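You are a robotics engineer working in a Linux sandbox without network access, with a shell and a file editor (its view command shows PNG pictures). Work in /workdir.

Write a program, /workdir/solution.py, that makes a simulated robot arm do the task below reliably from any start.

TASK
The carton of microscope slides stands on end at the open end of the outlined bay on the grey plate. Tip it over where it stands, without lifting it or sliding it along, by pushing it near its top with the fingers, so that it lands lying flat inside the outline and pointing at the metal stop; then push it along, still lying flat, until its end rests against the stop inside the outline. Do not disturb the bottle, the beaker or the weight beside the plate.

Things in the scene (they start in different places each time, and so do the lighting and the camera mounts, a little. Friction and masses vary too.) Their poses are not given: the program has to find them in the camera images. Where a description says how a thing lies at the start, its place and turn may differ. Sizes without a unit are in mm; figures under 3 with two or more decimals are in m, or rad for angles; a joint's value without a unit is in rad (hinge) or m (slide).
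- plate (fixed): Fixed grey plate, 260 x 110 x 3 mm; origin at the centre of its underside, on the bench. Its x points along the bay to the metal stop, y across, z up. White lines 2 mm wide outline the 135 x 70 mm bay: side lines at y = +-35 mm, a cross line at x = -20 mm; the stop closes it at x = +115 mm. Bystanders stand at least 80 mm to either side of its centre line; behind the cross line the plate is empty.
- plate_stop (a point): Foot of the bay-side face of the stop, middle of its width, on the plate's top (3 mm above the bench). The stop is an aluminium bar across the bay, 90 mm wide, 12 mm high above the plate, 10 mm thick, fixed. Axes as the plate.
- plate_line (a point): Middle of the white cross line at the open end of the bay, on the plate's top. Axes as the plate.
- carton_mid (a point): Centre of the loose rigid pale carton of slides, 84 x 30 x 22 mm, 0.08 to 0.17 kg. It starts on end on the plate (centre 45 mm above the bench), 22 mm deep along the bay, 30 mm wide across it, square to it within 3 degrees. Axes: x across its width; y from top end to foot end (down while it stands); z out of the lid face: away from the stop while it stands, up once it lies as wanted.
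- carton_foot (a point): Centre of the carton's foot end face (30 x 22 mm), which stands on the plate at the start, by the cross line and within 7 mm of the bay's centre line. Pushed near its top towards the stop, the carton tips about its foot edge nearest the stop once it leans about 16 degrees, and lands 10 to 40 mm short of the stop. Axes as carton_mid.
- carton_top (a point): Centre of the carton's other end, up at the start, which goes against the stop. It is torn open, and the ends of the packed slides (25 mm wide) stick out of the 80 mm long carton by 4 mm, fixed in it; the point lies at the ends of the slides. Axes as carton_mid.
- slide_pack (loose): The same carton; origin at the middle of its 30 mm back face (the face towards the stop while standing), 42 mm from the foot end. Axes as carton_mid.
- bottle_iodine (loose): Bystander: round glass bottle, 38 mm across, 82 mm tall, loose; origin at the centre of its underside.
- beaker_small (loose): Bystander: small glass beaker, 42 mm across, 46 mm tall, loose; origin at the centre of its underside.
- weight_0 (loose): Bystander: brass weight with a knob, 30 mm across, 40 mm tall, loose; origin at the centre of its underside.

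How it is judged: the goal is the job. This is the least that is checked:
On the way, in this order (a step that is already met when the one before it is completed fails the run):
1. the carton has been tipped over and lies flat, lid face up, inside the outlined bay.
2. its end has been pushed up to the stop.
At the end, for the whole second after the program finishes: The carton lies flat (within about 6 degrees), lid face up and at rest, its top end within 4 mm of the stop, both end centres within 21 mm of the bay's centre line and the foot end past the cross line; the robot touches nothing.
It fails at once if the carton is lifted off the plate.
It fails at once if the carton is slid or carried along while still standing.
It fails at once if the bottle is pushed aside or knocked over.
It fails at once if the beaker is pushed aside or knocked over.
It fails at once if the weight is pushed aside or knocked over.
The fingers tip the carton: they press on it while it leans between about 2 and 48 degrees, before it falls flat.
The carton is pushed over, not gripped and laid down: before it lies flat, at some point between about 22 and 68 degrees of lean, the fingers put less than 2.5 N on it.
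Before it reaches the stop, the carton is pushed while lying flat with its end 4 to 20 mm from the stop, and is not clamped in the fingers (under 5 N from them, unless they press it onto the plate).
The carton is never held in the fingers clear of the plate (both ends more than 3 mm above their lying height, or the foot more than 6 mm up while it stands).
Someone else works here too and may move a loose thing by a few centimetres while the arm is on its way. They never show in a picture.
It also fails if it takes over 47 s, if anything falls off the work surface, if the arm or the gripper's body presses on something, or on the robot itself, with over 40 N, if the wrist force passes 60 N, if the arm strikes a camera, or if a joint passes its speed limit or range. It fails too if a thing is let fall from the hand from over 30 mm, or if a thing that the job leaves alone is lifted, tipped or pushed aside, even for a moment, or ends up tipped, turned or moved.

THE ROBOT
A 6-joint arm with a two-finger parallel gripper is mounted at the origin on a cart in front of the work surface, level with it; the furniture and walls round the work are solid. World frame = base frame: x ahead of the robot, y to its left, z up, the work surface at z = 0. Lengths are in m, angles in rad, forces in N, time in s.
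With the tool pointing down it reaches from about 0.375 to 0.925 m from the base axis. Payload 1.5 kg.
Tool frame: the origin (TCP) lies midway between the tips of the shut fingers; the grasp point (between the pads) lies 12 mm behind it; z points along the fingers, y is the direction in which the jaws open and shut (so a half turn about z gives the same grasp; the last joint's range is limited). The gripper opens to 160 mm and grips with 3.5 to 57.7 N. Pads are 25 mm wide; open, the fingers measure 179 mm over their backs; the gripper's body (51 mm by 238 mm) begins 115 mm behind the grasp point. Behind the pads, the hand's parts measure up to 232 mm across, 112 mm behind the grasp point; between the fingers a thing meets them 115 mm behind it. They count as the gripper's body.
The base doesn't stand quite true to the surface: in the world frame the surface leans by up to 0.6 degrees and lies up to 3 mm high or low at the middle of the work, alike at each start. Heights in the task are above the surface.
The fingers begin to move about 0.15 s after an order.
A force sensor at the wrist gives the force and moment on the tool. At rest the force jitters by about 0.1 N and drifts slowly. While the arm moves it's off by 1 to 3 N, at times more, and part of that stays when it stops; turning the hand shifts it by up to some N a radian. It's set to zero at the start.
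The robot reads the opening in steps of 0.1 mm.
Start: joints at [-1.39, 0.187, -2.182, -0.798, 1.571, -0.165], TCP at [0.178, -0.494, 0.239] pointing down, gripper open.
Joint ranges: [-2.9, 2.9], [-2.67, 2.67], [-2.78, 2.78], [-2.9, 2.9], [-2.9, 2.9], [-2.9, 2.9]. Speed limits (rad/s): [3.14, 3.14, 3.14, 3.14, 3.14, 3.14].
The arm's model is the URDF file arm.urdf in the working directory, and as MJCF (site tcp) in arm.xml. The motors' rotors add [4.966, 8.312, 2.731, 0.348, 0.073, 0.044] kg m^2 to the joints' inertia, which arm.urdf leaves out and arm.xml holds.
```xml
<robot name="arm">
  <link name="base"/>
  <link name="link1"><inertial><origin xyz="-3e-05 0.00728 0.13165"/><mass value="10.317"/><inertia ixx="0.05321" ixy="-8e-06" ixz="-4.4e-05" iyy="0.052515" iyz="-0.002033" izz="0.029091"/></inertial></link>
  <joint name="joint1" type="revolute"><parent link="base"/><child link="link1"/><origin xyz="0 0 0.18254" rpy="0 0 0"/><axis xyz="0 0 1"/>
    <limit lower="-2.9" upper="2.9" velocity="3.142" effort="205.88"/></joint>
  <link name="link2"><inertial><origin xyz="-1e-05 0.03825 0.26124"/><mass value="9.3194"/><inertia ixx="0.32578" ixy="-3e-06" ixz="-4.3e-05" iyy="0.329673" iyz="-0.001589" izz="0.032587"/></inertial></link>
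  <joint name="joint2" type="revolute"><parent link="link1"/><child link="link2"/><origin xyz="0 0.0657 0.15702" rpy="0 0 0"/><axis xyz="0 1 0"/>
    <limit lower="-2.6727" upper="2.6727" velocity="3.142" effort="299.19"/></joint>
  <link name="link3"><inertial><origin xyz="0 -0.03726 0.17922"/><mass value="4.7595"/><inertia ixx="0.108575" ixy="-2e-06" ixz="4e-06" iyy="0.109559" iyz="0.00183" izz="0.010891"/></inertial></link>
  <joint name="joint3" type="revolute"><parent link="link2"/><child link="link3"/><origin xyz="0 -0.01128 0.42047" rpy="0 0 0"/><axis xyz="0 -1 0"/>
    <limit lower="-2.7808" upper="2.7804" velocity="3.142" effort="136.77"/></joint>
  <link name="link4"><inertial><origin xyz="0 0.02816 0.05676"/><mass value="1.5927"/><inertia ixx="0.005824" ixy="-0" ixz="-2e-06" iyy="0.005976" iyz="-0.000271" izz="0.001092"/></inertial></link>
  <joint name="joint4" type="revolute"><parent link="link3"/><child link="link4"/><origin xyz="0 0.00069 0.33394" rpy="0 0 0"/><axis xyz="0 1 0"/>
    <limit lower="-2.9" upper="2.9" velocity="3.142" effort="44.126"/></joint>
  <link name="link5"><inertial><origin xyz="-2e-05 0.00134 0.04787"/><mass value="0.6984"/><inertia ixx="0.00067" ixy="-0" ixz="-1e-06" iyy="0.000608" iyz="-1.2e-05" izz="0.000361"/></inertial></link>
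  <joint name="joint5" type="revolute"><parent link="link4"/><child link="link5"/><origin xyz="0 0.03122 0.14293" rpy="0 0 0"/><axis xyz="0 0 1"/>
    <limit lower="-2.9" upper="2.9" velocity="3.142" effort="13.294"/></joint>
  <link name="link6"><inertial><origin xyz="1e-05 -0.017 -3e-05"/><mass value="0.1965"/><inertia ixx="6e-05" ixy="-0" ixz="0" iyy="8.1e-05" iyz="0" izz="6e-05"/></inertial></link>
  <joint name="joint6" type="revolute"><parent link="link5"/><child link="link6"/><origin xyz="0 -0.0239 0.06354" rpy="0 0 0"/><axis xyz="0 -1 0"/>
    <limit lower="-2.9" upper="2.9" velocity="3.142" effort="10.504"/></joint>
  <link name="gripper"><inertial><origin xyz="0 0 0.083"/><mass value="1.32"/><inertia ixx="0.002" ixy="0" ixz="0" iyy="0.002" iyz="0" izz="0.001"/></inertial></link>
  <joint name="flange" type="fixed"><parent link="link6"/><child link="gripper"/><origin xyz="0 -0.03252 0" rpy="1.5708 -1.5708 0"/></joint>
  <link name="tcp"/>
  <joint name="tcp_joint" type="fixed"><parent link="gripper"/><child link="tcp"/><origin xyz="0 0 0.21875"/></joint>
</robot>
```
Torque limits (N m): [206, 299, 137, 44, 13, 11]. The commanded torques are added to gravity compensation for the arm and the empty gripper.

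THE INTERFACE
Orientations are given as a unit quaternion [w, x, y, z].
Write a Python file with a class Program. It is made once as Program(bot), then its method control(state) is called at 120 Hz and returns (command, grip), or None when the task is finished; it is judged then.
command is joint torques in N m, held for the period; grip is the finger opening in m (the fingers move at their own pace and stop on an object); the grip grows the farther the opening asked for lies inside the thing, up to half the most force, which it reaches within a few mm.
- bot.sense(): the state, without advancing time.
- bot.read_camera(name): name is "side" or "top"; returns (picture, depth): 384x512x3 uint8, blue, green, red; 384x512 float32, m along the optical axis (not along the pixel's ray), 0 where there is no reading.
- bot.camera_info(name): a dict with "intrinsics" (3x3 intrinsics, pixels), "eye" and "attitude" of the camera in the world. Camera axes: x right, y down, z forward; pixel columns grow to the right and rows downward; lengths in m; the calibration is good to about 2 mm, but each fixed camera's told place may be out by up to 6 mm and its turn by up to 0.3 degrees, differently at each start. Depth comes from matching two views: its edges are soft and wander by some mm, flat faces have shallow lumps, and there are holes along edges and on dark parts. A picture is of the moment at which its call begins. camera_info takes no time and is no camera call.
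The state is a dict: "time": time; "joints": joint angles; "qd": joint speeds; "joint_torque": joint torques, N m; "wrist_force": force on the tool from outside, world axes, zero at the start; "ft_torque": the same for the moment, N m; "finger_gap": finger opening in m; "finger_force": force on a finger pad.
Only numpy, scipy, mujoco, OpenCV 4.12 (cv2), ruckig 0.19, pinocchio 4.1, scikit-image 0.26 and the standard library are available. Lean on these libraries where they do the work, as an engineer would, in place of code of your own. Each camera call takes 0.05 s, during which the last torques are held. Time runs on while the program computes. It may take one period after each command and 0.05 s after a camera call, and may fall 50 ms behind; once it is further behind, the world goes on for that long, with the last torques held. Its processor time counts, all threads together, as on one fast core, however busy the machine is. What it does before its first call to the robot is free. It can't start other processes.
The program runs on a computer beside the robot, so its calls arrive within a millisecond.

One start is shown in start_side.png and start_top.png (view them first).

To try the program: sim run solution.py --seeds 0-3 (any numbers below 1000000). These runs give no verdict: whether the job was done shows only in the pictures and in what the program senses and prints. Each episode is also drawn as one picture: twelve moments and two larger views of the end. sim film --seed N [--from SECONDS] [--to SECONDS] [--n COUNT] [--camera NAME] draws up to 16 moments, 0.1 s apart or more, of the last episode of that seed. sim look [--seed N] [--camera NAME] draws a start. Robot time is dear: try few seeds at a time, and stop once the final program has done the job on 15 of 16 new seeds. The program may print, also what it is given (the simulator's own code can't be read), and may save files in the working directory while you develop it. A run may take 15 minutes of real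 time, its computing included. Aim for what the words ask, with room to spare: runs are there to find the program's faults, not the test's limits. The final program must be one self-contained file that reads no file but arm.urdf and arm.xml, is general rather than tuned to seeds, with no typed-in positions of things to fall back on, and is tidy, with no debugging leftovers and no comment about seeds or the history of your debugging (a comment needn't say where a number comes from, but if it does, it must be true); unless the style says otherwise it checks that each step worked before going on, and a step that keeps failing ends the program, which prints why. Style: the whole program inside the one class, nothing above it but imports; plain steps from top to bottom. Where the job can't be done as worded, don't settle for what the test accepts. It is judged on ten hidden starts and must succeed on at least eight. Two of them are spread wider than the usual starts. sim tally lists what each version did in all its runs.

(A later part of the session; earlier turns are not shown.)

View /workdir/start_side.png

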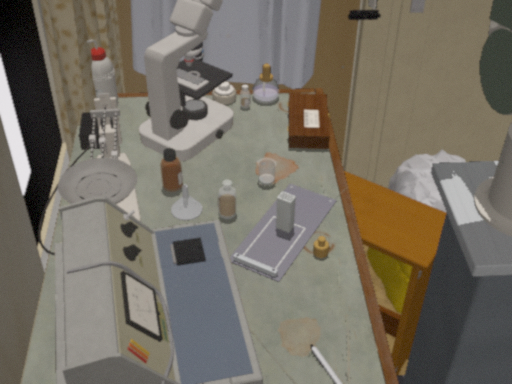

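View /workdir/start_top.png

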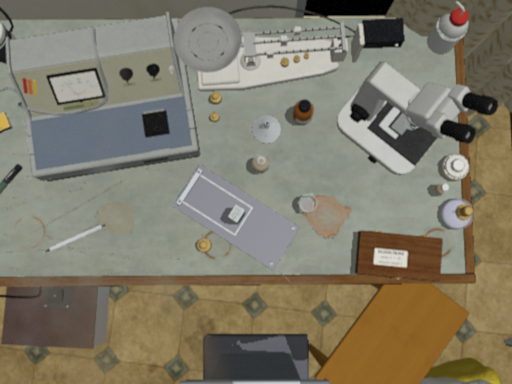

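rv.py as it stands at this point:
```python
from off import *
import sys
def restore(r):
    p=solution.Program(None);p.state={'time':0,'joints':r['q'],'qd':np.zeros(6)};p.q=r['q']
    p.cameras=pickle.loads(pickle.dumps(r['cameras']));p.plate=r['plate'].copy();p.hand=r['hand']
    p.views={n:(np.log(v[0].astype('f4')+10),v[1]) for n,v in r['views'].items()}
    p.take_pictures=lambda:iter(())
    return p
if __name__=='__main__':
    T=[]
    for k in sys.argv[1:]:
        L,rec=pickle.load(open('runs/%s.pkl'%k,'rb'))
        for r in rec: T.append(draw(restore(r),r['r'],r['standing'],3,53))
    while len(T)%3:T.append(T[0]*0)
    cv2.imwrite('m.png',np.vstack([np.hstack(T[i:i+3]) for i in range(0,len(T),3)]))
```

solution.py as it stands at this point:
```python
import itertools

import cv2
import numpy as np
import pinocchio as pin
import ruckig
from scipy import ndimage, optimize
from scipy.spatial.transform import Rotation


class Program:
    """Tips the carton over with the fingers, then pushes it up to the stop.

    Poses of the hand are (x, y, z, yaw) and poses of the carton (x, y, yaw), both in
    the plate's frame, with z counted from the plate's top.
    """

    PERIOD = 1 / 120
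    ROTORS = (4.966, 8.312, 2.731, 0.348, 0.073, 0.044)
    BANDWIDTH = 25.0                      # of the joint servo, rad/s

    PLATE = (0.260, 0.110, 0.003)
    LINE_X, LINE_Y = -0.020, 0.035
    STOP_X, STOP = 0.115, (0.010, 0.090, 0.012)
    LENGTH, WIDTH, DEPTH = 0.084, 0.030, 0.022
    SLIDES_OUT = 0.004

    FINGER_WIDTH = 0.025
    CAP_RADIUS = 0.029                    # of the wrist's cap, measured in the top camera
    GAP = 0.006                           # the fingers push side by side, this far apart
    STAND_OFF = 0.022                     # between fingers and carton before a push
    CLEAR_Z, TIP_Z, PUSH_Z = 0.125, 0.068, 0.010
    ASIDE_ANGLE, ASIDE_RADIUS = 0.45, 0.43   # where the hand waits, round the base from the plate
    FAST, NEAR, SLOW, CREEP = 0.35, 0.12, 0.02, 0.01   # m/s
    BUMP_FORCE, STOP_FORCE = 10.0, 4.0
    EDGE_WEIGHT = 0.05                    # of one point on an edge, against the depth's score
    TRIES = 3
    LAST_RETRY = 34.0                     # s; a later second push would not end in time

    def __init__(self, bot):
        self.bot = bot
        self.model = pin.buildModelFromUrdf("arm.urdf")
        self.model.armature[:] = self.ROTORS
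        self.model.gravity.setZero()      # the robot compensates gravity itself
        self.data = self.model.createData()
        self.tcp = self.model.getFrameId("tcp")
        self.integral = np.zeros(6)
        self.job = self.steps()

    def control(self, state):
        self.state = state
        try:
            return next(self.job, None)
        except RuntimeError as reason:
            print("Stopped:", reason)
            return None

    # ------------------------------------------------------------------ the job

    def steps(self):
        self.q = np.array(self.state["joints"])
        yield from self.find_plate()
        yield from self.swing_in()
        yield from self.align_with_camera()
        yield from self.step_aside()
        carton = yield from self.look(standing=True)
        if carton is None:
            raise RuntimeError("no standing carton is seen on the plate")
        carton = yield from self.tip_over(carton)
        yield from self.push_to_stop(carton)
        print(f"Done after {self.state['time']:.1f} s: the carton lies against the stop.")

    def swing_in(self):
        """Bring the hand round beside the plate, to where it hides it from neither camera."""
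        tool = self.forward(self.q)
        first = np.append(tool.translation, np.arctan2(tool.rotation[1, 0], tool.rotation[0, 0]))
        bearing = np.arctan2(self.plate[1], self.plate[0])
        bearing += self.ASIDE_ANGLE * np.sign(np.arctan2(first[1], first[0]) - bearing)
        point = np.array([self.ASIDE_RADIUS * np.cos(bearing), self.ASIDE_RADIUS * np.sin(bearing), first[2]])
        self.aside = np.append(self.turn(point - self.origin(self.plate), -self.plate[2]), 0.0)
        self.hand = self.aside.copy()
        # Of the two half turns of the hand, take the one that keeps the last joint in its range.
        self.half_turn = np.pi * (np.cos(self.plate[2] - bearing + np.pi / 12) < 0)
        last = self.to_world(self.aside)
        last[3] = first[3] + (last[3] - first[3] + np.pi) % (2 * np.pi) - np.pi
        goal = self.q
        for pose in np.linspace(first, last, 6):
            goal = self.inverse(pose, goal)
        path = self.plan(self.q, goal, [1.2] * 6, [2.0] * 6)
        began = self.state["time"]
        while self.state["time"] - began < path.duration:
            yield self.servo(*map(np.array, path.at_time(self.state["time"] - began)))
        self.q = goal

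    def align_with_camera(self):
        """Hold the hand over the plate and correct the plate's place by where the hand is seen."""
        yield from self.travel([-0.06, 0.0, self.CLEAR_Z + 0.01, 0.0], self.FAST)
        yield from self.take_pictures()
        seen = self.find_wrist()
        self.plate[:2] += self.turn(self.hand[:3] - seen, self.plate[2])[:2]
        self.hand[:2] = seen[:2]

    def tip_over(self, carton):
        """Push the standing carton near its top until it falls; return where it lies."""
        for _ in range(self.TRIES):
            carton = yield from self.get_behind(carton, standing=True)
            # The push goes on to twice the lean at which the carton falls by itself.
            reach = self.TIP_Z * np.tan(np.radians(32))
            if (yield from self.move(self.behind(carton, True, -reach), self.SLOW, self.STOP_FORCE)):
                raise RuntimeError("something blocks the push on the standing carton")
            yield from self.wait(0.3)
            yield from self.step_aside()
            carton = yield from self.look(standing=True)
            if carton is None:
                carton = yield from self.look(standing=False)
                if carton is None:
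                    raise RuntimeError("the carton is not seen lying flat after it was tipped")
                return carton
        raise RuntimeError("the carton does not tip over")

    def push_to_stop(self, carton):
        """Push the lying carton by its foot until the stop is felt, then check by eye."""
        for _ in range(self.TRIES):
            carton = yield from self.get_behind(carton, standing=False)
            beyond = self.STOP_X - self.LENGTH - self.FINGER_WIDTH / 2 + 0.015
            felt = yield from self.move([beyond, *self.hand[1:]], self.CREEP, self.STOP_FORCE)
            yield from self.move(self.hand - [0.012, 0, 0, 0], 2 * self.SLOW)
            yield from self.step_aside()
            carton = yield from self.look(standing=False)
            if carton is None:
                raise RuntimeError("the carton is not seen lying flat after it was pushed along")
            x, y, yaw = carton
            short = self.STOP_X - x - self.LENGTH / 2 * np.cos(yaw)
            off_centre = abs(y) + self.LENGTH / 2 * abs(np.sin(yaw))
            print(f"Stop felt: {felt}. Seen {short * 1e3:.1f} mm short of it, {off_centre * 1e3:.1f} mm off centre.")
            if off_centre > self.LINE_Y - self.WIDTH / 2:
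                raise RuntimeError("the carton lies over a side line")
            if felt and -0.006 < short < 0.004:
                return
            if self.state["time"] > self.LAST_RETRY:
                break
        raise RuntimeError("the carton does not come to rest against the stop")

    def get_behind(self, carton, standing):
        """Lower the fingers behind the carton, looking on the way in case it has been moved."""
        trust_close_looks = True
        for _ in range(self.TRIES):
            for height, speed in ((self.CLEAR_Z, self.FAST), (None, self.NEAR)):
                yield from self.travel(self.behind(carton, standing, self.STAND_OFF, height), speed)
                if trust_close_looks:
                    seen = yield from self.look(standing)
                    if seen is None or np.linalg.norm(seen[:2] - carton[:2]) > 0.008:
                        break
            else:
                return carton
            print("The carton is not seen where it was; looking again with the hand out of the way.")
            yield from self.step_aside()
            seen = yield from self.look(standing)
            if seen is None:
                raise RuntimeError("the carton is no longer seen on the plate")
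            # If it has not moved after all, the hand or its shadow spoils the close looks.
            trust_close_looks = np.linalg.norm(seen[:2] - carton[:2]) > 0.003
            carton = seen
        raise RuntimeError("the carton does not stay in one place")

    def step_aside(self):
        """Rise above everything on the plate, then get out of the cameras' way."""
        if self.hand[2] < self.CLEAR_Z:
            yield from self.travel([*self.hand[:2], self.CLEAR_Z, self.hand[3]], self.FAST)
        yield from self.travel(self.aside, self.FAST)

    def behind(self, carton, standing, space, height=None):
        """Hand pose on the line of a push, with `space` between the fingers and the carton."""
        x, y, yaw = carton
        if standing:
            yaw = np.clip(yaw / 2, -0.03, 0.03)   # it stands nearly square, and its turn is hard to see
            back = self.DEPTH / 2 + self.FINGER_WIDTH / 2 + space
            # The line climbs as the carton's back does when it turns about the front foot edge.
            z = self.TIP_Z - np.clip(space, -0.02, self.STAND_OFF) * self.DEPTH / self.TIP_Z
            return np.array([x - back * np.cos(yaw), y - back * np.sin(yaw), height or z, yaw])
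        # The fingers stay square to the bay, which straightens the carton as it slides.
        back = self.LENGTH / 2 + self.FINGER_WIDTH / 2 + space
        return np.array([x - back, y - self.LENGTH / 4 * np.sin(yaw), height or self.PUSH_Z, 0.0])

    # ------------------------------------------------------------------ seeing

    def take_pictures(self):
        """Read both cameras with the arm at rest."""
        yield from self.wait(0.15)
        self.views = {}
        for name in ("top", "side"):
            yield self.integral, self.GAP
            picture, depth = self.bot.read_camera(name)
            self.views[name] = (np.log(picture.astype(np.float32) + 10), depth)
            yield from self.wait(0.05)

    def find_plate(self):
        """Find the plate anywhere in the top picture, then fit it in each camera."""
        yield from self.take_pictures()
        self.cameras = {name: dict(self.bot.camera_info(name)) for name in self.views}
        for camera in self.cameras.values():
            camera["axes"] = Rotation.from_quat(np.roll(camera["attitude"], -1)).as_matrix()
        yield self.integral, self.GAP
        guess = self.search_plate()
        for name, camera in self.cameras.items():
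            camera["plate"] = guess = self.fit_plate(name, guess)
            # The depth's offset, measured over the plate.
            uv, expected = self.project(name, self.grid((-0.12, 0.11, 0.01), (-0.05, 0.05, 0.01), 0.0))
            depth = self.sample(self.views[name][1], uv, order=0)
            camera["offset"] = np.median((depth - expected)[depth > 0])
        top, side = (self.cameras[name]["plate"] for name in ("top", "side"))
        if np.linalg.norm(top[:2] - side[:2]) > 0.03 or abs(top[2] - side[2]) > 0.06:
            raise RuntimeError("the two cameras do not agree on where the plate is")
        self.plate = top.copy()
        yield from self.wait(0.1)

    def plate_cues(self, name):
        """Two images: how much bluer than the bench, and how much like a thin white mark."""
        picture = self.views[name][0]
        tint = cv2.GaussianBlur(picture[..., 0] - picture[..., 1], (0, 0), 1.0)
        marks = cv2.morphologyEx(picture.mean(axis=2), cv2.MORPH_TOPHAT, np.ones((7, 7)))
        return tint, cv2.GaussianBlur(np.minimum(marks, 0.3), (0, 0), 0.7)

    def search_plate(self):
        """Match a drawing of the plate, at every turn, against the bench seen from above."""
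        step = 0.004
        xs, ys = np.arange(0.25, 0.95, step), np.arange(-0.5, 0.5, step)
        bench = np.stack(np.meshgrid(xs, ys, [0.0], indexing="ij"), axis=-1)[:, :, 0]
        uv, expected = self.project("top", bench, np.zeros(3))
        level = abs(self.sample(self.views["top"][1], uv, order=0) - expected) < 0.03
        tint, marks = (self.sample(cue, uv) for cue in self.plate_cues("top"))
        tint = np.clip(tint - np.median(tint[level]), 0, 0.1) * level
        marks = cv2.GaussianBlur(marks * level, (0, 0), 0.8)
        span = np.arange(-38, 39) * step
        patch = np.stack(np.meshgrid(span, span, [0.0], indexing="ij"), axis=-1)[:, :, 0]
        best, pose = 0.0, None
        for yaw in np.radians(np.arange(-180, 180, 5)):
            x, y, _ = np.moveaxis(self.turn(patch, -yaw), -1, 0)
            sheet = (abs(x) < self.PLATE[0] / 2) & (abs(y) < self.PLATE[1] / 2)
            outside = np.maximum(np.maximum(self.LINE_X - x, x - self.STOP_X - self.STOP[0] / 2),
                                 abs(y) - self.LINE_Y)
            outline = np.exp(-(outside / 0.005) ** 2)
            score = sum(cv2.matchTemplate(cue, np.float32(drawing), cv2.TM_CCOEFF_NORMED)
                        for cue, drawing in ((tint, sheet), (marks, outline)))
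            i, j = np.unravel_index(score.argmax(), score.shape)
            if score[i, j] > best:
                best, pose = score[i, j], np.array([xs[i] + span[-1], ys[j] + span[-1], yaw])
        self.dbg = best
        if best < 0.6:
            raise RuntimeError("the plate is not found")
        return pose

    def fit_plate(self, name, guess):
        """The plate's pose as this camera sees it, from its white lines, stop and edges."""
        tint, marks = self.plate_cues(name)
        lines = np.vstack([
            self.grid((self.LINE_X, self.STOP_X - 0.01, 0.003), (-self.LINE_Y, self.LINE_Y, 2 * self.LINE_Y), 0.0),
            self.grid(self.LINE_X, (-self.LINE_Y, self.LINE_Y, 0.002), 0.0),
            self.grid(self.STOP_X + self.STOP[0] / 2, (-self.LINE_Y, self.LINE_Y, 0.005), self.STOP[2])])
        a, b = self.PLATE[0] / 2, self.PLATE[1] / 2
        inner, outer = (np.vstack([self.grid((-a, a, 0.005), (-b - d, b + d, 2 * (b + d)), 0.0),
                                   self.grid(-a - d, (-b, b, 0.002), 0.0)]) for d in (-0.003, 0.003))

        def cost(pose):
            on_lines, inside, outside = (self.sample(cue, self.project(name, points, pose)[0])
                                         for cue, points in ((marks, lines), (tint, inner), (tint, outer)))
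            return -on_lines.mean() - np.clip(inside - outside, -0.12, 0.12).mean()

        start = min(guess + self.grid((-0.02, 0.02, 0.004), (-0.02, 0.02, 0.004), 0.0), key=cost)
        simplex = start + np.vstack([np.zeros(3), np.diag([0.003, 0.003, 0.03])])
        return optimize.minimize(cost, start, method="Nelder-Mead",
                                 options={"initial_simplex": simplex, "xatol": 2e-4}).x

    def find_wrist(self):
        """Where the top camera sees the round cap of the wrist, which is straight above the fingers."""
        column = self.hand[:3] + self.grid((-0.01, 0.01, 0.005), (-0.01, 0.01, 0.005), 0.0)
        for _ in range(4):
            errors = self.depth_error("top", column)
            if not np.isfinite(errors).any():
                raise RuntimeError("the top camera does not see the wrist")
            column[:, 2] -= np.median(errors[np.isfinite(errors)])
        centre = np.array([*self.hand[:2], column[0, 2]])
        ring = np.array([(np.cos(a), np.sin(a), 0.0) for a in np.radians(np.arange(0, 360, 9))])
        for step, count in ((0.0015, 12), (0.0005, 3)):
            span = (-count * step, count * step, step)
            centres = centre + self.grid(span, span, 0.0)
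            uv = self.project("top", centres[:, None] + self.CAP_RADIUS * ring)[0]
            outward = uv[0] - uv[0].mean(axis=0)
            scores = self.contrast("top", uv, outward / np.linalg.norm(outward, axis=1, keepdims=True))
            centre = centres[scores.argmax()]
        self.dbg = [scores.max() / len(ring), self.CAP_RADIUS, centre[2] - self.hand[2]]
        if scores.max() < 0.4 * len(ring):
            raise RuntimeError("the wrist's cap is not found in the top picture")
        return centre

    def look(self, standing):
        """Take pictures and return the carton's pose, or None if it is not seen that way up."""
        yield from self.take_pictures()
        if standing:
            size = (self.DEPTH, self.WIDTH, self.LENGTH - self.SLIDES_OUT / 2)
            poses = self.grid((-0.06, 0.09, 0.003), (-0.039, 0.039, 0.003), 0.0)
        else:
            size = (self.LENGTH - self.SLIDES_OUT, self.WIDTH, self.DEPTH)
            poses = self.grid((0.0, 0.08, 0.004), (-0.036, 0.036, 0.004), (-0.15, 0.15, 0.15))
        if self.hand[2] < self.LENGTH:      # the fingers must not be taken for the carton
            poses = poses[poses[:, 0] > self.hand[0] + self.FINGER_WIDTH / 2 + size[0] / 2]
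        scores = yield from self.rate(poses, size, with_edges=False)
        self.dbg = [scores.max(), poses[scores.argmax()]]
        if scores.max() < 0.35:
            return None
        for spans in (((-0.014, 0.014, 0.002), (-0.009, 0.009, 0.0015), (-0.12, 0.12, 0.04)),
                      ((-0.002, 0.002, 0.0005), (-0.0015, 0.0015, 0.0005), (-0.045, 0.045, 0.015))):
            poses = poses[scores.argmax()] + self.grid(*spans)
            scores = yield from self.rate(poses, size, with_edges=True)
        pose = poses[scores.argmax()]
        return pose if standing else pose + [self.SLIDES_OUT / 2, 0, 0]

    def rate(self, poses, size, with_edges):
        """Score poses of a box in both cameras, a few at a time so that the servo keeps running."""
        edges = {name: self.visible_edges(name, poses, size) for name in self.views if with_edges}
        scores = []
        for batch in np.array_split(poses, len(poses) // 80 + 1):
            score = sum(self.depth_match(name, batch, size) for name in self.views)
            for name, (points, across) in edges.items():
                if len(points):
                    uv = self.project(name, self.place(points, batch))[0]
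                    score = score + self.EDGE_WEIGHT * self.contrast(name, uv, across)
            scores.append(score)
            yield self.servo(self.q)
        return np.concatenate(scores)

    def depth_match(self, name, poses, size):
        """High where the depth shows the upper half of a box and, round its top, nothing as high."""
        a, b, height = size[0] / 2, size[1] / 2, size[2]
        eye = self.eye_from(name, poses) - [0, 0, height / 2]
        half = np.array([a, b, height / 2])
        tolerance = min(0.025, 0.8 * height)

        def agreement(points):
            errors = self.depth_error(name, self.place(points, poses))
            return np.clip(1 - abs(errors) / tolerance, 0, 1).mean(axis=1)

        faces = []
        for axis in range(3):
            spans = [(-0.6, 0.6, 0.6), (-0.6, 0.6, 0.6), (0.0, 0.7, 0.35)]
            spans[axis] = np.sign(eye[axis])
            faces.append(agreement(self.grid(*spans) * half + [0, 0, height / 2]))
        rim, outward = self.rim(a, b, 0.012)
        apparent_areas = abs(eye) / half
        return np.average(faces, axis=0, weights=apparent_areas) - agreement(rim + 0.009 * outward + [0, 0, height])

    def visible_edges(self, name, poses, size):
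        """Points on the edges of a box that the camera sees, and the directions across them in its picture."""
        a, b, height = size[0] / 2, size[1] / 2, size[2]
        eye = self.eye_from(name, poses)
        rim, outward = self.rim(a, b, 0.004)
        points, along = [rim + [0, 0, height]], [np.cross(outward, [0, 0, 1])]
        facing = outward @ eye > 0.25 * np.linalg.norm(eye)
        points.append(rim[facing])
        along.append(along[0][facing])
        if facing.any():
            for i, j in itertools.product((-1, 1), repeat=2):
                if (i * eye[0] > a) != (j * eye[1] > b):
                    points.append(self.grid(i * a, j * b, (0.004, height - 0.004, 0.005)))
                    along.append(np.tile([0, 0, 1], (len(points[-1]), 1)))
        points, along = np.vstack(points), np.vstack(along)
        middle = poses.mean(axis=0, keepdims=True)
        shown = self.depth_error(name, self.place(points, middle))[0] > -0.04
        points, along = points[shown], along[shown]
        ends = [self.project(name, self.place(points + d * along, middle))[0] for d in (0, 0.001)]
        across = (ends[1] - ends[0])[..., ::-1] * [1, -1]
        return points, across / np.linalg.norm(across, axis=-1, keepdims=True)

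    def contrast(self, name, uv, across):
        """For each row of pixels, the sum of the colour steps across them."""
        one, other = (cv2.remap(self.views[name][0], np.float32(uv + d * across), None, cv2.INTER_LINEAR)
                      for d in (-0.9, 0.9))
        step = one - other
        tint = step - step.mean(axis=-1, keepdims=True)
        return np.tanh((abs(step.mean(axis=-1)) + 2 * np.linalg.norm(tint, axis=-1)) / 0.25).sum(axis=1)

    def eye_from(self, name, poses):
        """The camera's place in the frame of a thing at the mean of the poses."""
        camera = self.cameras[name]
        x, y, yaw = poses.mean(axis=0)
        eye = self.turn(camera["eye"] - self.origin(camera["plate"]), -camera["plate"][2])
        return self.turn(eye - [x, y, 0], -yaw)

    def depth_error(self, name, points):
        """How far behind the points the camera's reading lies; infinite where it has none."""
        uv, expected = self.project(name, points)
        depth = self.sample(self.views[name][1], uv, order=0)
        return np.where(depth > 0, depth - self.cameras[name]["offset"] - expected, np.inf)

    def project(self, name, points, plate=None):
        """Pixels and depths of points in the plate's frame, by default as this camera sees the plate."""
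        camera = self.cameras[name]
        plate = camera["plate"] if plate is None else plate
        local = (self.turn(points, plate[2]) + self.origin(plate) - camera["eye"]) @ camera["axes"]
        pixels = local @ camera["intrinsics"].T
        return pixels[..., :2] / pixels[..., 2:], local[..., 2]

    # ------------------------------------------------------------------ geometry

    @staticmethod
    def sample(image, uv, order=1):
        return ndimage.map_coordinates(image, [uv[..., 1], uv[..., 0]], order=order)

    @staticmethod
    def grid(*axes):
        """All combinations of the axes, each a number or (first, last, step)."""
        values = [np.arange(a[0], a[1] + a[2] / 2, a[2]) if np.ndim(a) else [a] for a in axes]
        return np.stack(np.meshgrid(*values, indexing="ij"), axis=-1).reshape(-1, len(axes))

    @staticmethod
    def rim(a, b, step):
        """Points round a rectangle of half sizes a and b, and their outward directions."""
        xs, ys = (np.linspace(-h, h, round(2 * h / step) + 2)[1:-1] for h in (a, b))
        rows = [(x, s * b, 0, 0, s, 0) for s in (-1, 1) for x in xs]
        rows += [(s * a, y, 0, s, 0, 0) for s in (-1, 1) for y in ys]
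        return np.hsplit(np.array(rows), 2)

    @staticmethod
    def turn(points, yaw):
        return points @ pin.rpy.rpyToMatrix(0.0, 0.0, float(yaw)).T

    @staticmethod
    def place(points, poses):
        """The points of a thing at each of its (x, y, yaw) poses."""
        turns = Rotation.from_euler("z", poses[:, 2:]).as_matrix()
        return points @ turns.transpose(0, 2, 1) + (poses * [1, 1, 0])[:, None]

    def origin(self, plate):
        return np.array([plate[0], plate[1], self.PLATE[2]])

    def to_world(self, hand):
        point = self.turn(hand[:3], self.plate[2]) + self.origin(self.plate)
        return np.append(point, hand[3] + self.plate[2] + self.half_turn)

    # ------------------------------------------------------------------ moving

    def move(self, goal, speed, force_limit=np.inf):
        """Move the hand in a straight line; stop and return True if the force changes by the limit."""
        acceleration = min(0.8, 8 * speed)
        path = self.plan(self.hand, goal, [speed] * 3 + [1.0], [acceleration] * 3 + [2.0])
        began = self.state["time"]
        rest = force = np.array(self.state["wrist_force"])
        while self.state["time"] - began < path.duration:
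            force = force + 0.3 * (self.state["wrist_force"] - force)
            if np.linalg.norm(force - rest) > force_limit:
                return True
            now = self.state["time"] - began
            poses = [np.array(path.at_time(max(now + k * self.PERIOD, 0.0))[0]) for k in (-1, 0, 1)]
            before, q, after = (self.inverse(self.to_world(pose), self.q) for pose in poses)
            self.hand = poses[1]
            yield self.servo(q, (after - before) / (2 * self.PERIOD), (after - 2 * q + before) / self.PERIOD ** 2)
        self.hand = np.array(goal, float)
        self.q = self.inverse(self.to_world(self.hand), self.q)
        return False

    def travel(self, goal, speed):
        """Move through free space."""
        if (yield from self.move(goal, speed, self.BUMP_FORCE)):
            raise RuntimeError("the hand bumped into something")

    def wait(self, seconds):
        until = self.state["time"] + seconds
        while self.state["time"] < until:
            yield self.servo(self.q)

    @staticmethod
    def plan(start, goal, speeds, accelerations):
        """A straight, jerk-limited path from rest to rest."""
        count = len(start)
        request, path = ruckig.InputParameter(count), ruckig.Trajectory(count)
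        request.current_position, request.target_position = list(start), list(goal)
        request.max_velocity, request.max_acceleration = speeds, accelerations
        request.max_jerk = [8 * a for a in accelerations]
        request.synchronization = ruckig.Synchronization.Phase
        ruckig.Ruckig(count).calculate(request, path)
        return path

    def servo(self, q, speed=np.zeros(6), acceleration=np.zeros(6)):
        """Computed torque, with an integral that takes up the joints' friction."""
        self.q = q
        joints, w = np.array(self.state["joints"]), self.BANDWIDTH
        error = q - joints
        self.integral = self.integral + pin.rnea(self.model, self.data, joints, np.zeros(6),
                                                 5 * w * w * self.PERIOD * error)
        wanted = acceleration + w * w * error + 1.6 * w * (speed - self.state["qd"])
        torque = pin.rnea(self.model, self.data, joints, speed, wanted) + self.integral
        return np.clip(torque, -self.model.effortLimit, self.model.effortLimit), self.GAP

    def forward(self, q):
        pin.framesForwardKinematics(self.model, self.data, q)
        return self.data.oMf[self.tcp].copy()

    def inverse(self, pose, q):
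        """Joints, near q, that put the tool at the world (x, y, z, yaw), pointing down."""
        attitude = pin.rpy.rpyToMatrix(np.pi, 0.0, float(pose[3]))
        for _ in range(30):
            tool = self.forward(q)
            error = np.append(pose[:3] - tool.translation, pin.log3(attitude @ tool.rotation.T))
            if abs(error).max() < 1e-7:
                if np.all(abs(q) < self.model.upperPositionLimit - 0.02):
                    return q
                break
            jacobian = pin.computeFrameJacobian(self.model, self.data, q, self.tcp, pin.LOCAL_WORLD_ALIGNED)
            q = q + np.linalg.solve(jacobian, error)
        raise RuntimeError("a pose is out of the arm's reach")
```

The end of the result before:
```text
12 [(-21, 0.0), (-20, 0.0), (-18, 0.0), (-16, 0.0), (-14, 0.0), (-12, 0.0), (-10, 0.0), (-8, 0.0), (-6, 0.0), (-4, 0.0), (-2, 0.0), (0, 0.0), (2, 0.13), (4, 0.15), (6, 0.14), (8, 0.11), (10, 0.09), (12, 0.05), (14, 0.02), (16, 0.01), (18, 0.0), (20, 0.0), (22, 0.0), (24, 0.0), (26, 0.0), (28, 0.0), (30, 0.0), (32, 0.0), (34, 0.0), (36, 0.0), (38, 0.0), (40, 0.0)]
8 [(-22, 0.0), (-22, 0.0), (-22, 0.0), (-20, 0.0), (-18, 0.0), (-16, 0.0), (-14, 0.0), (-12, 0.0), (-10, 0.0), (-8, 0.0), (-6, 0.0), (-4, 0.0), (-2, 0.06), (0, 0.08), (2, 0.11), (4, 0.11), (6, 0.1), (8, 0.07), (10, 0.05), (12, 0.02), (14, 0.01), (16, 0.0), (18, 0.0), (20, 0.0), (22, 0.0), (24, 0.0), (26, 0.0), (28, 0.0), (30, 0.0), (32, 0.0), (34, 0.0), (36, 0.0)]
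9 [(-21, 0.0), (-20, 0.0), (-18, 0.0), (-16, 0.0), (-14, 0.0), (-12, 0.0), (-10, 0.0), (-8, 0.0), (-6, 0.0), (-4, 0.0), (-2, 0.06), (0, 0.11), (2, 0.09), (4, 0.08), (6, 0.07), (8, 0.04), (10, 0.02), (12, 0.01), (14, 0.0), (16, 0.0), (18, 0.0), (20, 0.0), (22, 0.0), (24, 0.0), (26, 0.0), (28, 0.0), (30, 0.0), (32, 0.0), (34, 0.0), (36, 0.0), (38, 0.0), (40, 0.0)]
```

```bash
cd /workdir; python - <<'E'
s=open('solution.py').read()
def rep(a,b):
    global s
    assert s.count(a)==1,a
    s=s.replace(a,b)
rep("""            carton = yield from self.look(standing=True)
            if carton is None:
                carton = yield from self.look(standing=False)
                if carton is None:
                    raise RuntimeError("the carton is not seen lying flat after it was tipped")
                return carton
""","""            lying = yield from self.look(standing=False)
            if lying is not None:
                pivot = carton[0] + self.DEPTH / 2
                print(f"Tipped over: its foot lies {(lying[0] - self.LENGTH / 2 - pivot) * 1e3:+.1f} mm along "
                      f"and {(lying[1] - carton[1]) * 1e3:+.1f} mm across from where it stood.")
                return lying
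            carton = yield from self.look(standing=True)
            if carton is None:
                raise RuntimeError("the carton is seen neither lying nor standing after the push")
""".replace("Tipped over: its foot lies","Tipped over: it lies").replace("from where it stood","from where it should fall"))
rep("scores.max() < 0.35","scores.max() < (0.35 if standing else 0.8)")
rep("np.arange(0.25, 0.95, step)","np.arange(0.2, 0.95, step)")
rep("self.grid((-0.02, 0.02, 0.004), (-0.02, 0.02, 0.004), 0.0)","self.grid((-0.028, 0.028, 0.004), (-0.028, 0.028, 0.004), 0.0)")
rep("> 0.03 or","> 0.035 or")
rep("""        carton = yield from self.tip_over(carton)
""","""        print(f"The carton stands {carton[0] * 1e3:.1f} mm along and {carton[1] * 1e3:.1f} mm across the plate.")
        carton = yield from self.tip_over(carton)
""")
open('solution.py','w').write(s)
E
python - <<'E'
from rv import *
o=[]
for k in range(12):
    p=make(load(k));p.hand=np.array([0,0,1,0.]);run(p,p.find_plate());run(p,p.look(False));o.append(p.dbg[0])
print(np.array(o))
E
cp solution.py with_dbg.py; sed -i '/self\.dbg/d' solution.py; cat solution.py
```

```text
[0.467 0.44  0.372 0.471 0.353 0.378 0.417 0.37  0.403 0.427 0.354 0.421]
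import itertools

import cv2
import numpy as np
import pinocchio as pin
import ruckig
from scipy import ndimage, optimize
from scipy.spatial.transform import Rotation


class Program:
    """Tips the carton over with the fingers, then pushes it up to the stop.

    Poses of the hand are (x, y, z, yaw) and poses of the carton (x, y, yaw), both in
    the plate's frame, with z counted from the plate's top.
    """

    PERIOD = 1 / 120
    ROTORS = (4.966, 8.312, 2.731, 0.348, 0.073, 0.044)
    BANDWIDTH = 25.0                      # of the joint servo, rad/s

    PLATE = (0.260, 0.110, 0.003)
    LINE_X, LINE_Y = -0.020, 0.035
    STOP_X, STOP = 0.115, (0.010, 0.090, 0.012)
    LENGTH, WIDTH, DEPTH = 0.084, 0.030, 0.022
    SLIDES_OUT = 0.004

    FINGER_WIDTH = 0.025
    CAP_RADIUS = 0.029                    # of the wrist's cap, measured in the top camera
    GAP = 0.006                           # the fingers push side by side, this far apart
    STAND_OFF = 0.022                     # between fingers and carton before a push
    CLEAR_Z, TIP_Z, PUSH_Z = 0.125, 0.068, 0.010
    ASIDE_ANGLE, ASIDE_RADIUS = 0.45, 0.43   # where the hand waits, round the base from the plate
    FAST, NEAR, SLOW, CREEP = 0.35, 0.12, 0.02, 0.01   # m/s
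    BUMP_FORCE, STOP_FORCE = 10.0, 4.0
    EDGE_WEIGHT = 0.05                    # of one point on an edge, against the depth's score
    TRIES = 3
    LAST_RETRY = 34.0                     # s; a later second push would not end in time

    def __init__(self, bot):
        self.bot = bot
        self.model = pin.buildModelFromUrdf("arm.urdf")
        self.model.armature[:] = self.ROTORS
        self.model.gravity.setZero()      # the robot compensates gravity itself
        self.data = self.model.createData()
        self.tcp = self.model.getFrameId("tcp")
        self.integral = np.zeros(6)
        self.job = self.steps()

    def control(self, state):
        self.state = state
        try:
            return next(self.job, None)
        except RuntimeError as reason:
            print("Stopped:", reason)
            return None

    # ------------------------------------------------------------------ the job

    def steps(self):
        self.q = np.array(self.state["joints"])
        yield from self.find_plate()
        yield from self.swing_in()
        yield from self.align_with_camera()
        yield from self.step_aside()
        carton = yield from self.look(standing=True)
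        if carton is None:
            raise RuntimeError("no standing carton is seen on the plate")
        print(f"The carton stands {carton[0] * 1e3:.1f} mm along and {carton[1] * 1e3:.1f} mm across the plate.")
        carton = yield from self.tip_over(carton)
        yield from self.push_to_stop(carton)
        print(f"Done after {self.state['time']:.1f} s: the carton lies against the stop.")

    def swing_in(self):
        """Bring the hand round beside the plate, to where it hides it from neither camera."""
        tool = self.forward(self.q)
        first = np.append(tool.translation, np.arctan2(tool.rotation[1, 0], tool.rotation[0, 0]))
        bearing = np.arctan2(self.plate[1], self.plate[0])
        bearing += self.ASIDE_ANGLE * np.sign(np.arctan2(first[1], first[0]) - bearing)
        point = np.array([self.ASIDE_RADIUS * np.cos(bearing), self.ASIDE_RADIUS * np.sin(bearing), first[2]])
        self.aside = np.append(self.turn(point - self.origin(self.plate), -self.plate[2]), 0.0)
        self.hand = self.aside.copy()
        # Of the two half turns of the hand, take the one that keeps the last joint in its range.
        self.half_turn = np.pi * (np.cos(self.plate[2] - bearing + np.pi / 12) < 0)
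        last = self.to_world(self.aside)
        last[3] = first[3] + (last[3] - first[3] + np.pi) % (2 * np.pi) - np.pi
        goal = self.q
        for pose in np.linspace(first, last, 6):
            goal = self.inverse(pose, goal)
        path = self.plan(self.q, goal, [1.2] * 6, [2.0] * 6)
        began = self.state["time"]
        while self.state["time"] - began < path.duration:
            yield self.servo(*map(np.array, path.at_time(self.state["time"] - began)))
        self.q = goal

    def align_with_camera(self):
        """Hold the hand over the plate and correct the plate's place by where the hand is seen."""
        yield from self.travel([-0.06, 0.0, self.CLEAR_Z + 0.01, 0.0], self.FAST)
        yield from self.take_pictures()
        seen = self.find_wrist()
        self.plate[:2] += self.turn(self.hand[:3] - seen, self.plate[2])[:2]
        self.hand[:2] = seen[:2]

    def tip_over(self, carton):
        """Push the standing carton near its top until it falls; return where it lies."""
        for _ in range(self.TRIES):
            carton = yield from self.get_behind(carton, standing=True)
            # The push goes on to twice the lean at which the carton falls by itself.
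            reach = self.TIP_Z * np.tan(np.radians(32))
            if (yield from self.move(self.behind(carton, True, -reach), self.SLOW, self.STOP_FORCE)):
                raise RuntimeError("something blocks the push on the standing carton")
            yield from self.wait(0.3)
            yield from self.step_aside()
            lying = yield from self.look(standing=False)
            if lying is not None:
                pivot = carton[0] + self.DEPTH / 2
                print(f"Tipped over: it lies {(lying[0] - self.LENGTH / 2 - pivot) * 1e3:+.1f} mm along "
                      f"and {(lying[1] - carton[1]) * 1e3:+.1f} mm across from where it should fall.")
                return lying
            carton = yield from self.look(standing=True)
            if carton is None:
                raise RuntimeError("the carton is seen neither lying nor standing after the push")
        raise RuntimeError("the carton does not tip over")

    def push_to_stop(self, carton):
        """Push the lying carton by its foot until the stop is felt, then check by eye."""
        for _ in range(self.TRIES):
            carton = yield from self.get_behind(carton, standing=False)
            beyond = self.STOP_X - self.LENGTH - self.FINGER_WIDTH / 2 + 0.015
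            felt = yield from self.move([beyond, *self.hand[1:]], self.CREEP, self.STOP_FORCE)
            yield from self.move(self.hand - [0.012, 0, 0, 0], 2 * self.SLOW)
            yield from self.step_aside()
            carton = yield from self.look(standing=False)
            if carton is None:
                raise RuntimeError("the carton is not seen lying flat after it was pushed along")
            x, y, yaw = carton
            short = self.STOP_X - x - self.LENGTH / 2 * np.cos(yaw)
            off_centre = abs(y) + self.LENGTH / 2 * abs(np.sin(yaw))
            print(f"Stop felt: {felt}. Seen {short * 1e3:.1f} mm short of it, {off_centre * 1e3:.1f} mm off centre.")
            if off_centre > self.LINE_Y - self.WIDTH / 2:
                raise RuntimeError("the carton lies over a side line")
            if felt and -0.006 < short < 0.004:
                return
            if self.state["time"] > self.LAST_RETRY:
                break
        raise RuntimeError("the carton does not come to rest against the stop")

    def get_behind(self, carton, standing):
        """Lower the fingers behind the carton, looking on the way in case it has been moved."""
        trust_close_looks = True
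        for _ in range(self.TRIES):
            for height, speed in ((self.CLEAR_Z, self.FAST), (None, self.NEAR)):
                yield from self.travel(self.behind(carton, standing, self.STAND_OFF, height), speed)
                if trust_close_looks:
                    seen = yield from self.look(standing)
                    if seen is None or np.linalg.norm(seen[:2] - carton[:2]) > 0.008:
                        break
            else:
                return carton
            print("The carton is not seen where it was; looking again with the hand out of the way.")
            yield from self.step_aside()
            seen = yield from self.look(standing)
            if seen is None:
                raise RuntimeError("the carton is no longer seen on the plate")
            # If it has not moved after all, the hand or its shadow spoils the close looks.
            trust_close_looks = np.linalg.norm(seen[:2] - carton[:2]) > 0.003
            carton = seen
        raise RuntimeError("the carton does not stay in one place")

    def step_aside(self):
        """Rise above everything on the plate, then get out of the cameras' way."""
        if self.hand[2] < self.CLEAR_Z:
            yield from self.travel([*self.hand[:2], self.CLEAR_Z, self.hand[3]], self.FAST)
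        yield from self.travel(self.aside, self.FAST)

    def behind(self, carton, standing, space, height=None):
        """Hand pose on the line of a push, with `space` between the fingers and the carton."""
        x, y, yaw = carton
        if standing:
            yaw = np.clip(yaw / 2, -0.03, 0.03)   # it stands nearly square, and its turn is hard to see
            back = self.DEPTH / 2 + self.FINGER_WIDTH / 2 + space
            # The line climbs as the carton's back does when it turns about the front foot edge.
            z = self.TIP_Z - np.clip(space, -0.02, self.STAND_OFF) * self.DEPTH / self.TIP_Z
            return np.array([x - back * np.cos(yaw), y - back * np.sin(yaw), height or z, yaw])
        # The fingers stay square to the bay, which straightens the carton as it slides.
        back = self.LENGTH / 2 + self.FINGER_WIDTH / 2 + space
        return np.array([x - back, y - self.LENGTH / 4 * np.sin(yaw), height or self.PUSH_Z, 0.0])

    # ------------------------------------------------------------------ seeing

    def take_pictures(self):
        """Read both cameras with the arm at rest."""
        yield from self.wait(0.15)
        self.views = {}
        for name in ("top", "side"):
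            yield self.integral, self.GAP
            picture, depth = self.bot.read_camera(name)
            self.views[name] = (np.log(picture.astype(np.float32) + 10), depth)
            yield from self.wait(0.05)

    def find_plate(self):
        """Find the plate anywhere in the top picture, then fit it in each camera."""
        yield from self.take_pictures()
        self.cameras = {name: dict(self.bot.camera_info(name)) for name in self.views}
        for camera in self.cameras.values():
            camera["axes"] = Rotation.from_quat(np.roll(camera["attitude"], -1)).as_matrix()
        yield self.integral, self.GAP
        guess = self.search_plate()
        for name, camera in self.cameras.items():
            camera["plate"] = guess = self.fit_plate(name, guess)
            # The depth's offset, measured over the plate.
            uv, expected = self.project(name, self.grid((-0.12, 0.11, 0.01), (-0.05, 0.05, 0.01), 0.0))
            depth = self.sample(self.views[name][1], uv, order=0)
            camera["offset"] = np.median((depth - expected)[depth > 0])
        top, side = (self.cameras[name]["plate"] for name in ("top", "side"))
        if np.linalg.norm(top[:2] - side[:2]) > 0.035 or abs(top[2] - side[2]) > 0.06:
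            raise RuntimeError("the two cameras do not agree on where the plate is")
        self.plate = top.copy()
        yield from self.wait(0.1)

    def plate_cues(self, name):
        """Two images: how much bluer than the bench, and how much like a thin white mark."""
        picture = self.views[name][0]
        tint = cv2.GaussianBlur(picture[..., 0] - picture[..., 1], (0, 0), 1.0)
        marks = cv2.morphologyEx(picture.mean(axis=2), cv2.MORPH_TOPHAT, np.ones((7, 7)))
        return tint, cv2.GaussianBlur(np.minimum(marks, 0.3), (0, 0), 0.7)

    def search_plate(self):
        """Match a drawing of the plate, at every turn, against the bench seen from above."""
        step = 0.004
        xs, ys = np.arange(0.2, 0.95, step), np.arange(-0.5, 0.5, step)
        bench = np.stack(np.meshgrid(xs, ys, [0.0], indexing="ij"), axis=-1)[:, :, 0]
        uv, expected = self.project("top", bench, np.zeros(3))
        level = abs(self.sample(self.views["top"][1], uv, order=0) - expected) < 0.03
        tint, marks = (self.sample(cue, uv) for cue in self.plate_cues("top"))
        tint = np.clip(tint - np.median(tint[level]), 0, 0.1) * level
        marks = cv2.GaussianBlur(marks * level, (0, 0), 0.8)
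        span = np.arange(-38, 39) * step
        patch = np.stack(np.meshgrid(span, span, [0.0], indexing="ij"), axis=-1)[:, :, 0]
        best, pose = 0.0, None
        for yaw in np.radians(np.arange(-180, 180, 5)):
            x, y, _ = np.moveaxis(self.turn(patch, -yaw), -1, 0)
            sheet = (abs(x) < self.PLATE[0] / 2) & (abs(y) < self.PLATE[1] / 2)
            outside = np.maximum(np.maximum(self.LINE_X - x, x - self.STOP_X - self.STOP[0] / 2),
                                 abs(y) - self.LINE_Y)
            outline = np.exp(-(outside / 0.005) ** 2)
            score = sum(cv2.matchTemplate(cue, np.float32(drawing), cv2.TM_CCOEFF_NORMED)
                        for cue, drawing in ((tint, sheet), (marks, outline)))
            i, j = np.unravel_index(score.argmax(), score.shape)
            if score[i, j] > best:
                best, pose = score[i, j], np.array([xs[i] + span[-1], ys[j] + span[-1], yaw])
        if best < 0.6:
            raise RuntimeError("the plate is not found")
        return pose

    def fit_plate(self, name, guess):
        """The plate's pose as this camera sees it, from its white lines, stop and edges."""
        tint, marks = self.plate_cues(name)
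        lines = np.vstack([
            self.grid((self.LINE_X, self.STOP_X - 0.01, 0.003), (-self.LINE_Y, self.LINE_Y, 2 * self.LINE_Y), 0.0),
            self.grid(self.LINE_X, (-self.LINE_Y, self.LINE_Y, 0.002), 0.0),
            self.grid(self.STOP_X + self.STOP[0] / 2, (-self.LINE_Y, self.LINE_Y, 0.005), self.STOP[2])])
        a, b = self.PLATE[0] / 2, self.PLATE[1] / 2
        inner, outer = (np.vstack([self.grid((-a, a, 0.005), (-b - d, b + d, 2 * (b + d)), 0.0),
                                   self.grid(-a - d, (-b, b, 0.002), 0.0)]) for d in (-0.003, 0.003))

        def cost(pose):
            on_lines, inside, outside = (self.sample(cue, self.project(name, points, pose)[0])
                                         for cue, points in ((marks, lines), (tint, inner), (tint, outer)))
            return -on_lines.mean() - np.clip(inside - outside, -0.12, 0.12).mean()

        start = min(guess + self.grid((-0.028, 0.028, 0.004), (-0.028, 0.028, 0.004), 0.0), key=cost)
        simplex = start + np.vstack([np.zeros(3), np.diag([0.003, 0.003, 0.03])])
        return optimize.minimize(cost, start, method="Nelder-Mead",
                                 options={"initial_simplex": simplex, "xatol": 2e-4}).x

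    def find_wrist(self):
        """Where the top camera sees the round cap of the wrist, which is straight above the fingers."""
        column = self.hand[:3] + self.grid((-0.01, 0.01, 0.005), (-0.01, 0.01, 0.005), 0.0)
        for _ in range(4):
            errors = self.depth_error("top", column)
            if not np.isfinite(errors).any():
                raise RuntimeError("the top camera does not see the wrist")
            column[:, 2] -= np.median(errors[np.isfinite(errors)])
        centre = np.array([*self.hand[:2], column[0, 2]])
        ring = np.array([(np.cos(a), np.sin(a), 0.0) for a in np.radians(np.arange(0, 360, 9))])
        for step, count in ((0.0015, 12), (0.0005, 3)):
            span = (-count * step, count * step, step)
            centres = centre + self.grid(span, span, 0.0)
            uv = self.project("top", centres[:, None] + self.CAP_RADIUS * ring)[0]
            outward = uv[0] - uv[0].mean(axis=0)
            scores = self.contrast("top", uv, outward / np.linalg.norm(outward, axis=1, keepdims=True))
            centre = centres[scores.argmax()]
        if scores.max() < 0.4 * len(ring):
            raise RuntimeError("the wrist's cap is not found in the top picture")
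        return centre

    def look(self, standing):
        """Take pictures and return the carton's pose, or None if it is not seen that way up."""
        yield from self.take_pictures()
        if standing:
            size = (self.DEPTH, self.WIDTH, self.LENGTH - self.SLIDES_OUT / 2)
            poses = self.grid((-0.06, 0.09, 0.003), (-0.039, 0.039, 0.003), 0.0)
        else:
            size = (self.LENGTH - self.SLIDES_OUT, self.WIDTH, self.DEPTH)
            poses = self.grid((0.0, 0.08, 0.004), (-0.036, 0.036, 0.004), (-0.15, 0.15, 0.15))
        if self.hand[2] < self.LENGTH:      # the fingers must not be taken for the carton
            poses = poses[poses[:, 0] > self.hand[0] + self.FINGER_WIDTH / 2 + size[0] / 2]
        scores = yield from self.rate(poses, size, with_edges=False)
        if scores.max() < (0.35 if standing else 0.8):
            return None
        for spans in (((-0.014, 0.014, 0.002), (-0.009, 0.009, 0.0015), (-0.12, 0.12, 0.04)),
                      ((-0.002, 0.002, 0.0005), (-0.0015, 0.0015, 0.0005), (-0.045, 0.045, 0.015))):
            poses = poses[scores.argmax()] + self.grid(*spans)
            scores = yield from self.rate(poses, size, with_edges=True)
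        pose = poses[scores.argmax()]
        return pose if standing else pose + [self.SLIDES_OUT / 2, 0, 0]

    def rate(self, poses, size, with_edges):
        """Score poses of a box in both cameras, a few at a time so that the servo keeps running."""
        edges = {name: self.visible_edges(name, poses, size) for name in self.views if with_edges}
        scores = []
        for batch in np.array_split(poses, len(poses) // 80 + 1):
            score = sum(self.depth_match(name, batch, size) for name in self.views)
            for name, (points, across) in edges.items():
                if len(points):
                    uv = self.project(name, self.place(points, batch))[0]
                    score = score + self.EDGE_WEIGHT * self.contrast(name, uv, across)
            scores.append(score)
            yield self.servo(self.q)
        return np.concatenate(scores)

    def depth_match(self, name, poses, size):
        """High where the depth shows the upper half of a box and, round its top, nothing as high."""
        a, b, height = size[0] / 2, size[1] / 2, size[2]
        eye = self.eye_from(name, poses) - [0, 0, height / 2]
        half = np.array([a, b, height / 2])
        tolerance = min(0.025, 0.8 * height)

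        def agreement(points):
            errors = self.depth_error(name, self.place(points, poses))
            return np.clip(1 - abs(errors) / tolerance, 0, 1).mean(axis=1)

        faces = []
        for axis in range(3):
            spans = [(-0.6, 0.6, 0.6), (-0.6, 0.6, 0.6), (0.0, 0.7, 0.35)]
            spans[axis] = np.sign(eye[axis])
            faces.append(agreement(self.grid(*spans) * half + [0, 0, height / 2]))
        rim, outward = self.rim(a, b, 0.012)
        apparent_areas = abs(eye) / half
        return np.average(faces, axis=0, weights=apparent_areas) - agreement(rim + 0.009 * outward + [0, 0, height])

    def visible_edges(self, name, poses, size):
        """Points on the edges of a box that the camera sees, and the directions across them in its picture."""
        a, b, height = size[0] / 2, size[1] / 2, size[2]
        eye = self.eye_from(name, poses)
        rim, outward = self.rim(a, b, 0.004)
        points, along = [rim + [0, 0, height]], [np.cross(outward, [0, 0, 1])]
        facing = outward @ eye > 0.25 * np.linalg.norm(eye)
        points.append(rim[facing])
        along.append(along[0][facing])
        if facing.any():
            for i, j in itertools.product((-1, 1), repeat=2):
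                if (i * eye[0] > a) != (j * eye[1] > b):
                    points.append(self.grid(i * a, j * b, (0.004, height - 0.004, 0.005)))
                    along.append(np.tile([0, 0, 1], (len(points[-1]), 1)))
        points, along = np.vstack(points), np.vstack(along)
        middle = poses.mean(axis=0, keepdims=True)
        shown = self.depth_error(name, self.place(points, middle))[0] > -0.04
        points, along = points[shown], along[shown]
        ends = [self.project(name, self.place(points + d * along, middle))[0] for d in (0, 0.001)]
        across = (ends[1] - ends[0])[..., ::-1] * [1, -1]
        return points, across / np.linalg.norm(across, axis=-1, keepdims=True)

    def contrast(self, name, uv, across):
        """For each row of pixels, the sum of the colour steps across them."""
        one, other = (cv2.remap(self.views[name][0], np.float32(uv + d * across), None, cv2.INTER_LINEAR)
                      for d in (-0.9, 0.9))
        step = one - other
        tint = step - step.mean(axis=-1, keepdims=True)
        return np.tanh((abs(step.mean(axis=-1)) + 2 * np.linalg.norm(tint, axis=-1)) / 0.25).sum(axis=1)

    def eye_from(self, name, poses):
        """The camera's place in the frame of a thing at the mean of the poses."""
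        camera = self.cameras[name]
        x, y, yaw = poses.mean(axis=0)
        eye = self.turn(camera["eye"] - self.origin(camera["plate"]), -camera["plate"][2])
        return self.turn(eye - [x, y, 0], -yaw)

    def depth_error(self, name, points):
        """How far behind the points the camera's reading lies; infinite where it has none."""
        uv, expected = self.project(name, points)
        depth = self.sample(self.views[name][1], uv, order=0)
        return np.where(depth > 0, depth - self.cameras[name]["offset"] - expected, np.inf)

    def project(self, name, points, plate=None):
        """Pixels and depths of points in the plate's frame, by default as this camera sees the plate."""
        camera = self.cameras[name]
        plate = camera["plate"] if plate is None else plate
        local = (self.turn(points, plate[2]) + self.origin(plate) - camera["eye"]) @ camera["axes"]
        pixels = local @ camera["intrinsics"].T
        return pixels[..., :2] / pixels[..., 2:], local[..., 2]

    # ------------------------------------------------------------------ geometry

    @staticmethod
    def sample(image, uv, order=1):
        return ndimage.map_coordinates(image, [uv[..., 1], uv[..., 0]], order=order)

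    @staticmethod
    def grid(*axes):
        """All combinations of the axes, each a number or (first, last, step)."""
        values = [np.arange(a[0], a[1] + a[2] / 2, a[2]) if np.ndim(a) else [a] for a in axes]
        return np.stack(np.meshgrid(*values, indexing="ij"), axis=-1).reshape(-1, len(axes))

    @staticmethod
    def rim(a, b, step):
        """Points round a rectangle of half sizes a and b, and their outward directions."""
        xs, ys = (np.linspace(-h, h, round(2 * h / step) + 2)[1:-1] for h in (a, b))
        rows = [(x, s * b, 0, 0, s, 0) for s in (-1, 1) for x in xs]
        rows += [(s * a, y, 0, s, 0, 0) for s in (-1, 1) for y in ys]
        return np.hsplit(np.array(rows), 2)

    @staticmethod
    def turn(points, yaw):
        return points @ pin.rpy.rpyToMatrix(0.0, 0.0, float(yaw)).T

    @staticmethod
    def place(points, poses):
        """The points of a thing at each of its (x, y, yaw) poses."""
        turns = Rotation.from_euler("z", poses[:, 2:]).as_matrix()
        return points @ turns.transpose(0, 2, 1) + (poses * [1, 1, 0])[:, None]

    def origin(self, plate):
        return np.array([plate[0], plate[1], self.PLATE[2]])

    def to_world(self, hand):
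        point = self.turn(hand[:3], self.plate[2]) + self.origin(self.plate)
        return np.append(point, hand[3] + self.plate[2] + self.half_turn)

    # ------------------------------------------------------------------ moving

    def move(self, goal, speed, force_limit=np.inf):
        """Move the hand in a straight line; stop and return True if the force changes by the limit."""
        acceleration = min(0.8, 8 * speed)
        path = self.plan(self.hand, goal, [speed] * 3 + [1.0], [acceleration] * 3 + [2.0])
        began = self.state["time"]
        rest = force = np.array(self.state["wrist_force"])
        while self.state["time"] - began < path.duration:
            force = force + 0.3 * (self.state["wrist_force"] - force)
            if np.linalg.norm(force - rest) > force_limit:
                return True
            now = self.state["time"] - began
            poses = [np.array(path.at_time(max(now + k * self.PERIOD, 0.0))[0]) for k in (-1, 0, 1)]
            before, q, after = (self.inverse(self.to_world(pose), self.q) for pose in poses)
            self.hand = poses[1]
            yield self.servo(q, (after - before) / (2 * self.PERIOD), (after - 2 * q + before) / self.PERIOD ** 2)
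        self.hand = np.array(goal, float)
        self.q = self.inverse(self.to_world(self.hand), self.q)
        return False

    def travel(self, goal, speed):
        """Move through free space."""
        if (yield from self.move(goal, speed, self.BUMP_FORCE)):
            raise RuntimeError("the hand bumped into something")

    def wait(self, seconds):
        until = self.state["time"] + seconds
        while self.state["time"] < until:
            yield self.servo(self.q)

    @staticmethod
    def plan(start, goal, speeds, accelerations):
        """A straight, jerk-limited path from rest to rest."""
        count = len(start)
        request, path = ruckig.InputParameter(count), ruckig.Trajectory(count)
        request.current_position, request.target_position = list(start), list(goal)
        request.max_velocity, request.max_acceleration = speeds, accelerations
        request.max_jerk = [8 * a for a in accelerations]
        request.synchronization = ruckig.Synchronization.Phase
        ruckig.Ruckig(count).calculate(request, path)
        return path

    def servo(self, q, speed=np.zeros(6), acceleration=np.zeros(6)):
        """Computed torque, with an integral that takes up the joints' friction."""
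        self.q = q
        joints, w = np.array(self.state["joints"]), self.BANDWIDTH
        error = q - joints
        self.integral = self.integral + pin.rnea(self.model, self.data, joints, np.zeros(6),
                                                 5 * w * w * self.PERIOD * error)
        wanted = acceleration + w * w * error + 1.6 * w * (speed - self.state["qd"])
        torque = pin.rnea(self.model, self.data, joints, speed, wanted) + self.integral
        return np.clip(torque, -self.model.effortLimit, self.model.effortLimit), self.GAP

    def forward(self, q):
        pin.framesForwardKinematics(self.model, self.data, q)
        return self.data.oMf[self.tcp].copy()

    def inverse(self, pose, q):
        """Joints, near q, that put the tool at the world (x, y, z, yaw), pointing down."""
        attitude = pin.rpy.rpyToMatrix(np.pi, 0.0, float(pose[3]))
        for _ in range(30):
            tool = self.forward(q)
            error = np.append(pose[:3] - tool.translation, pin.log3(attitude @ tool.rotation.T))
            if abs(error).max() < 1e-7:
                if np.all(abs(q) < self.model.upperPositionLimit - 0.02):
                    return q
                break
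            jacobian = pin.computeFrameJacobian(self.model, self.data, q, self.tcp, pin.LOCAL_WORLD_ALIGNED)
            q = q + np.linalg.solve(jacobian, error)
        raise RuntimeError("a pose is out of the arm's reach")
```

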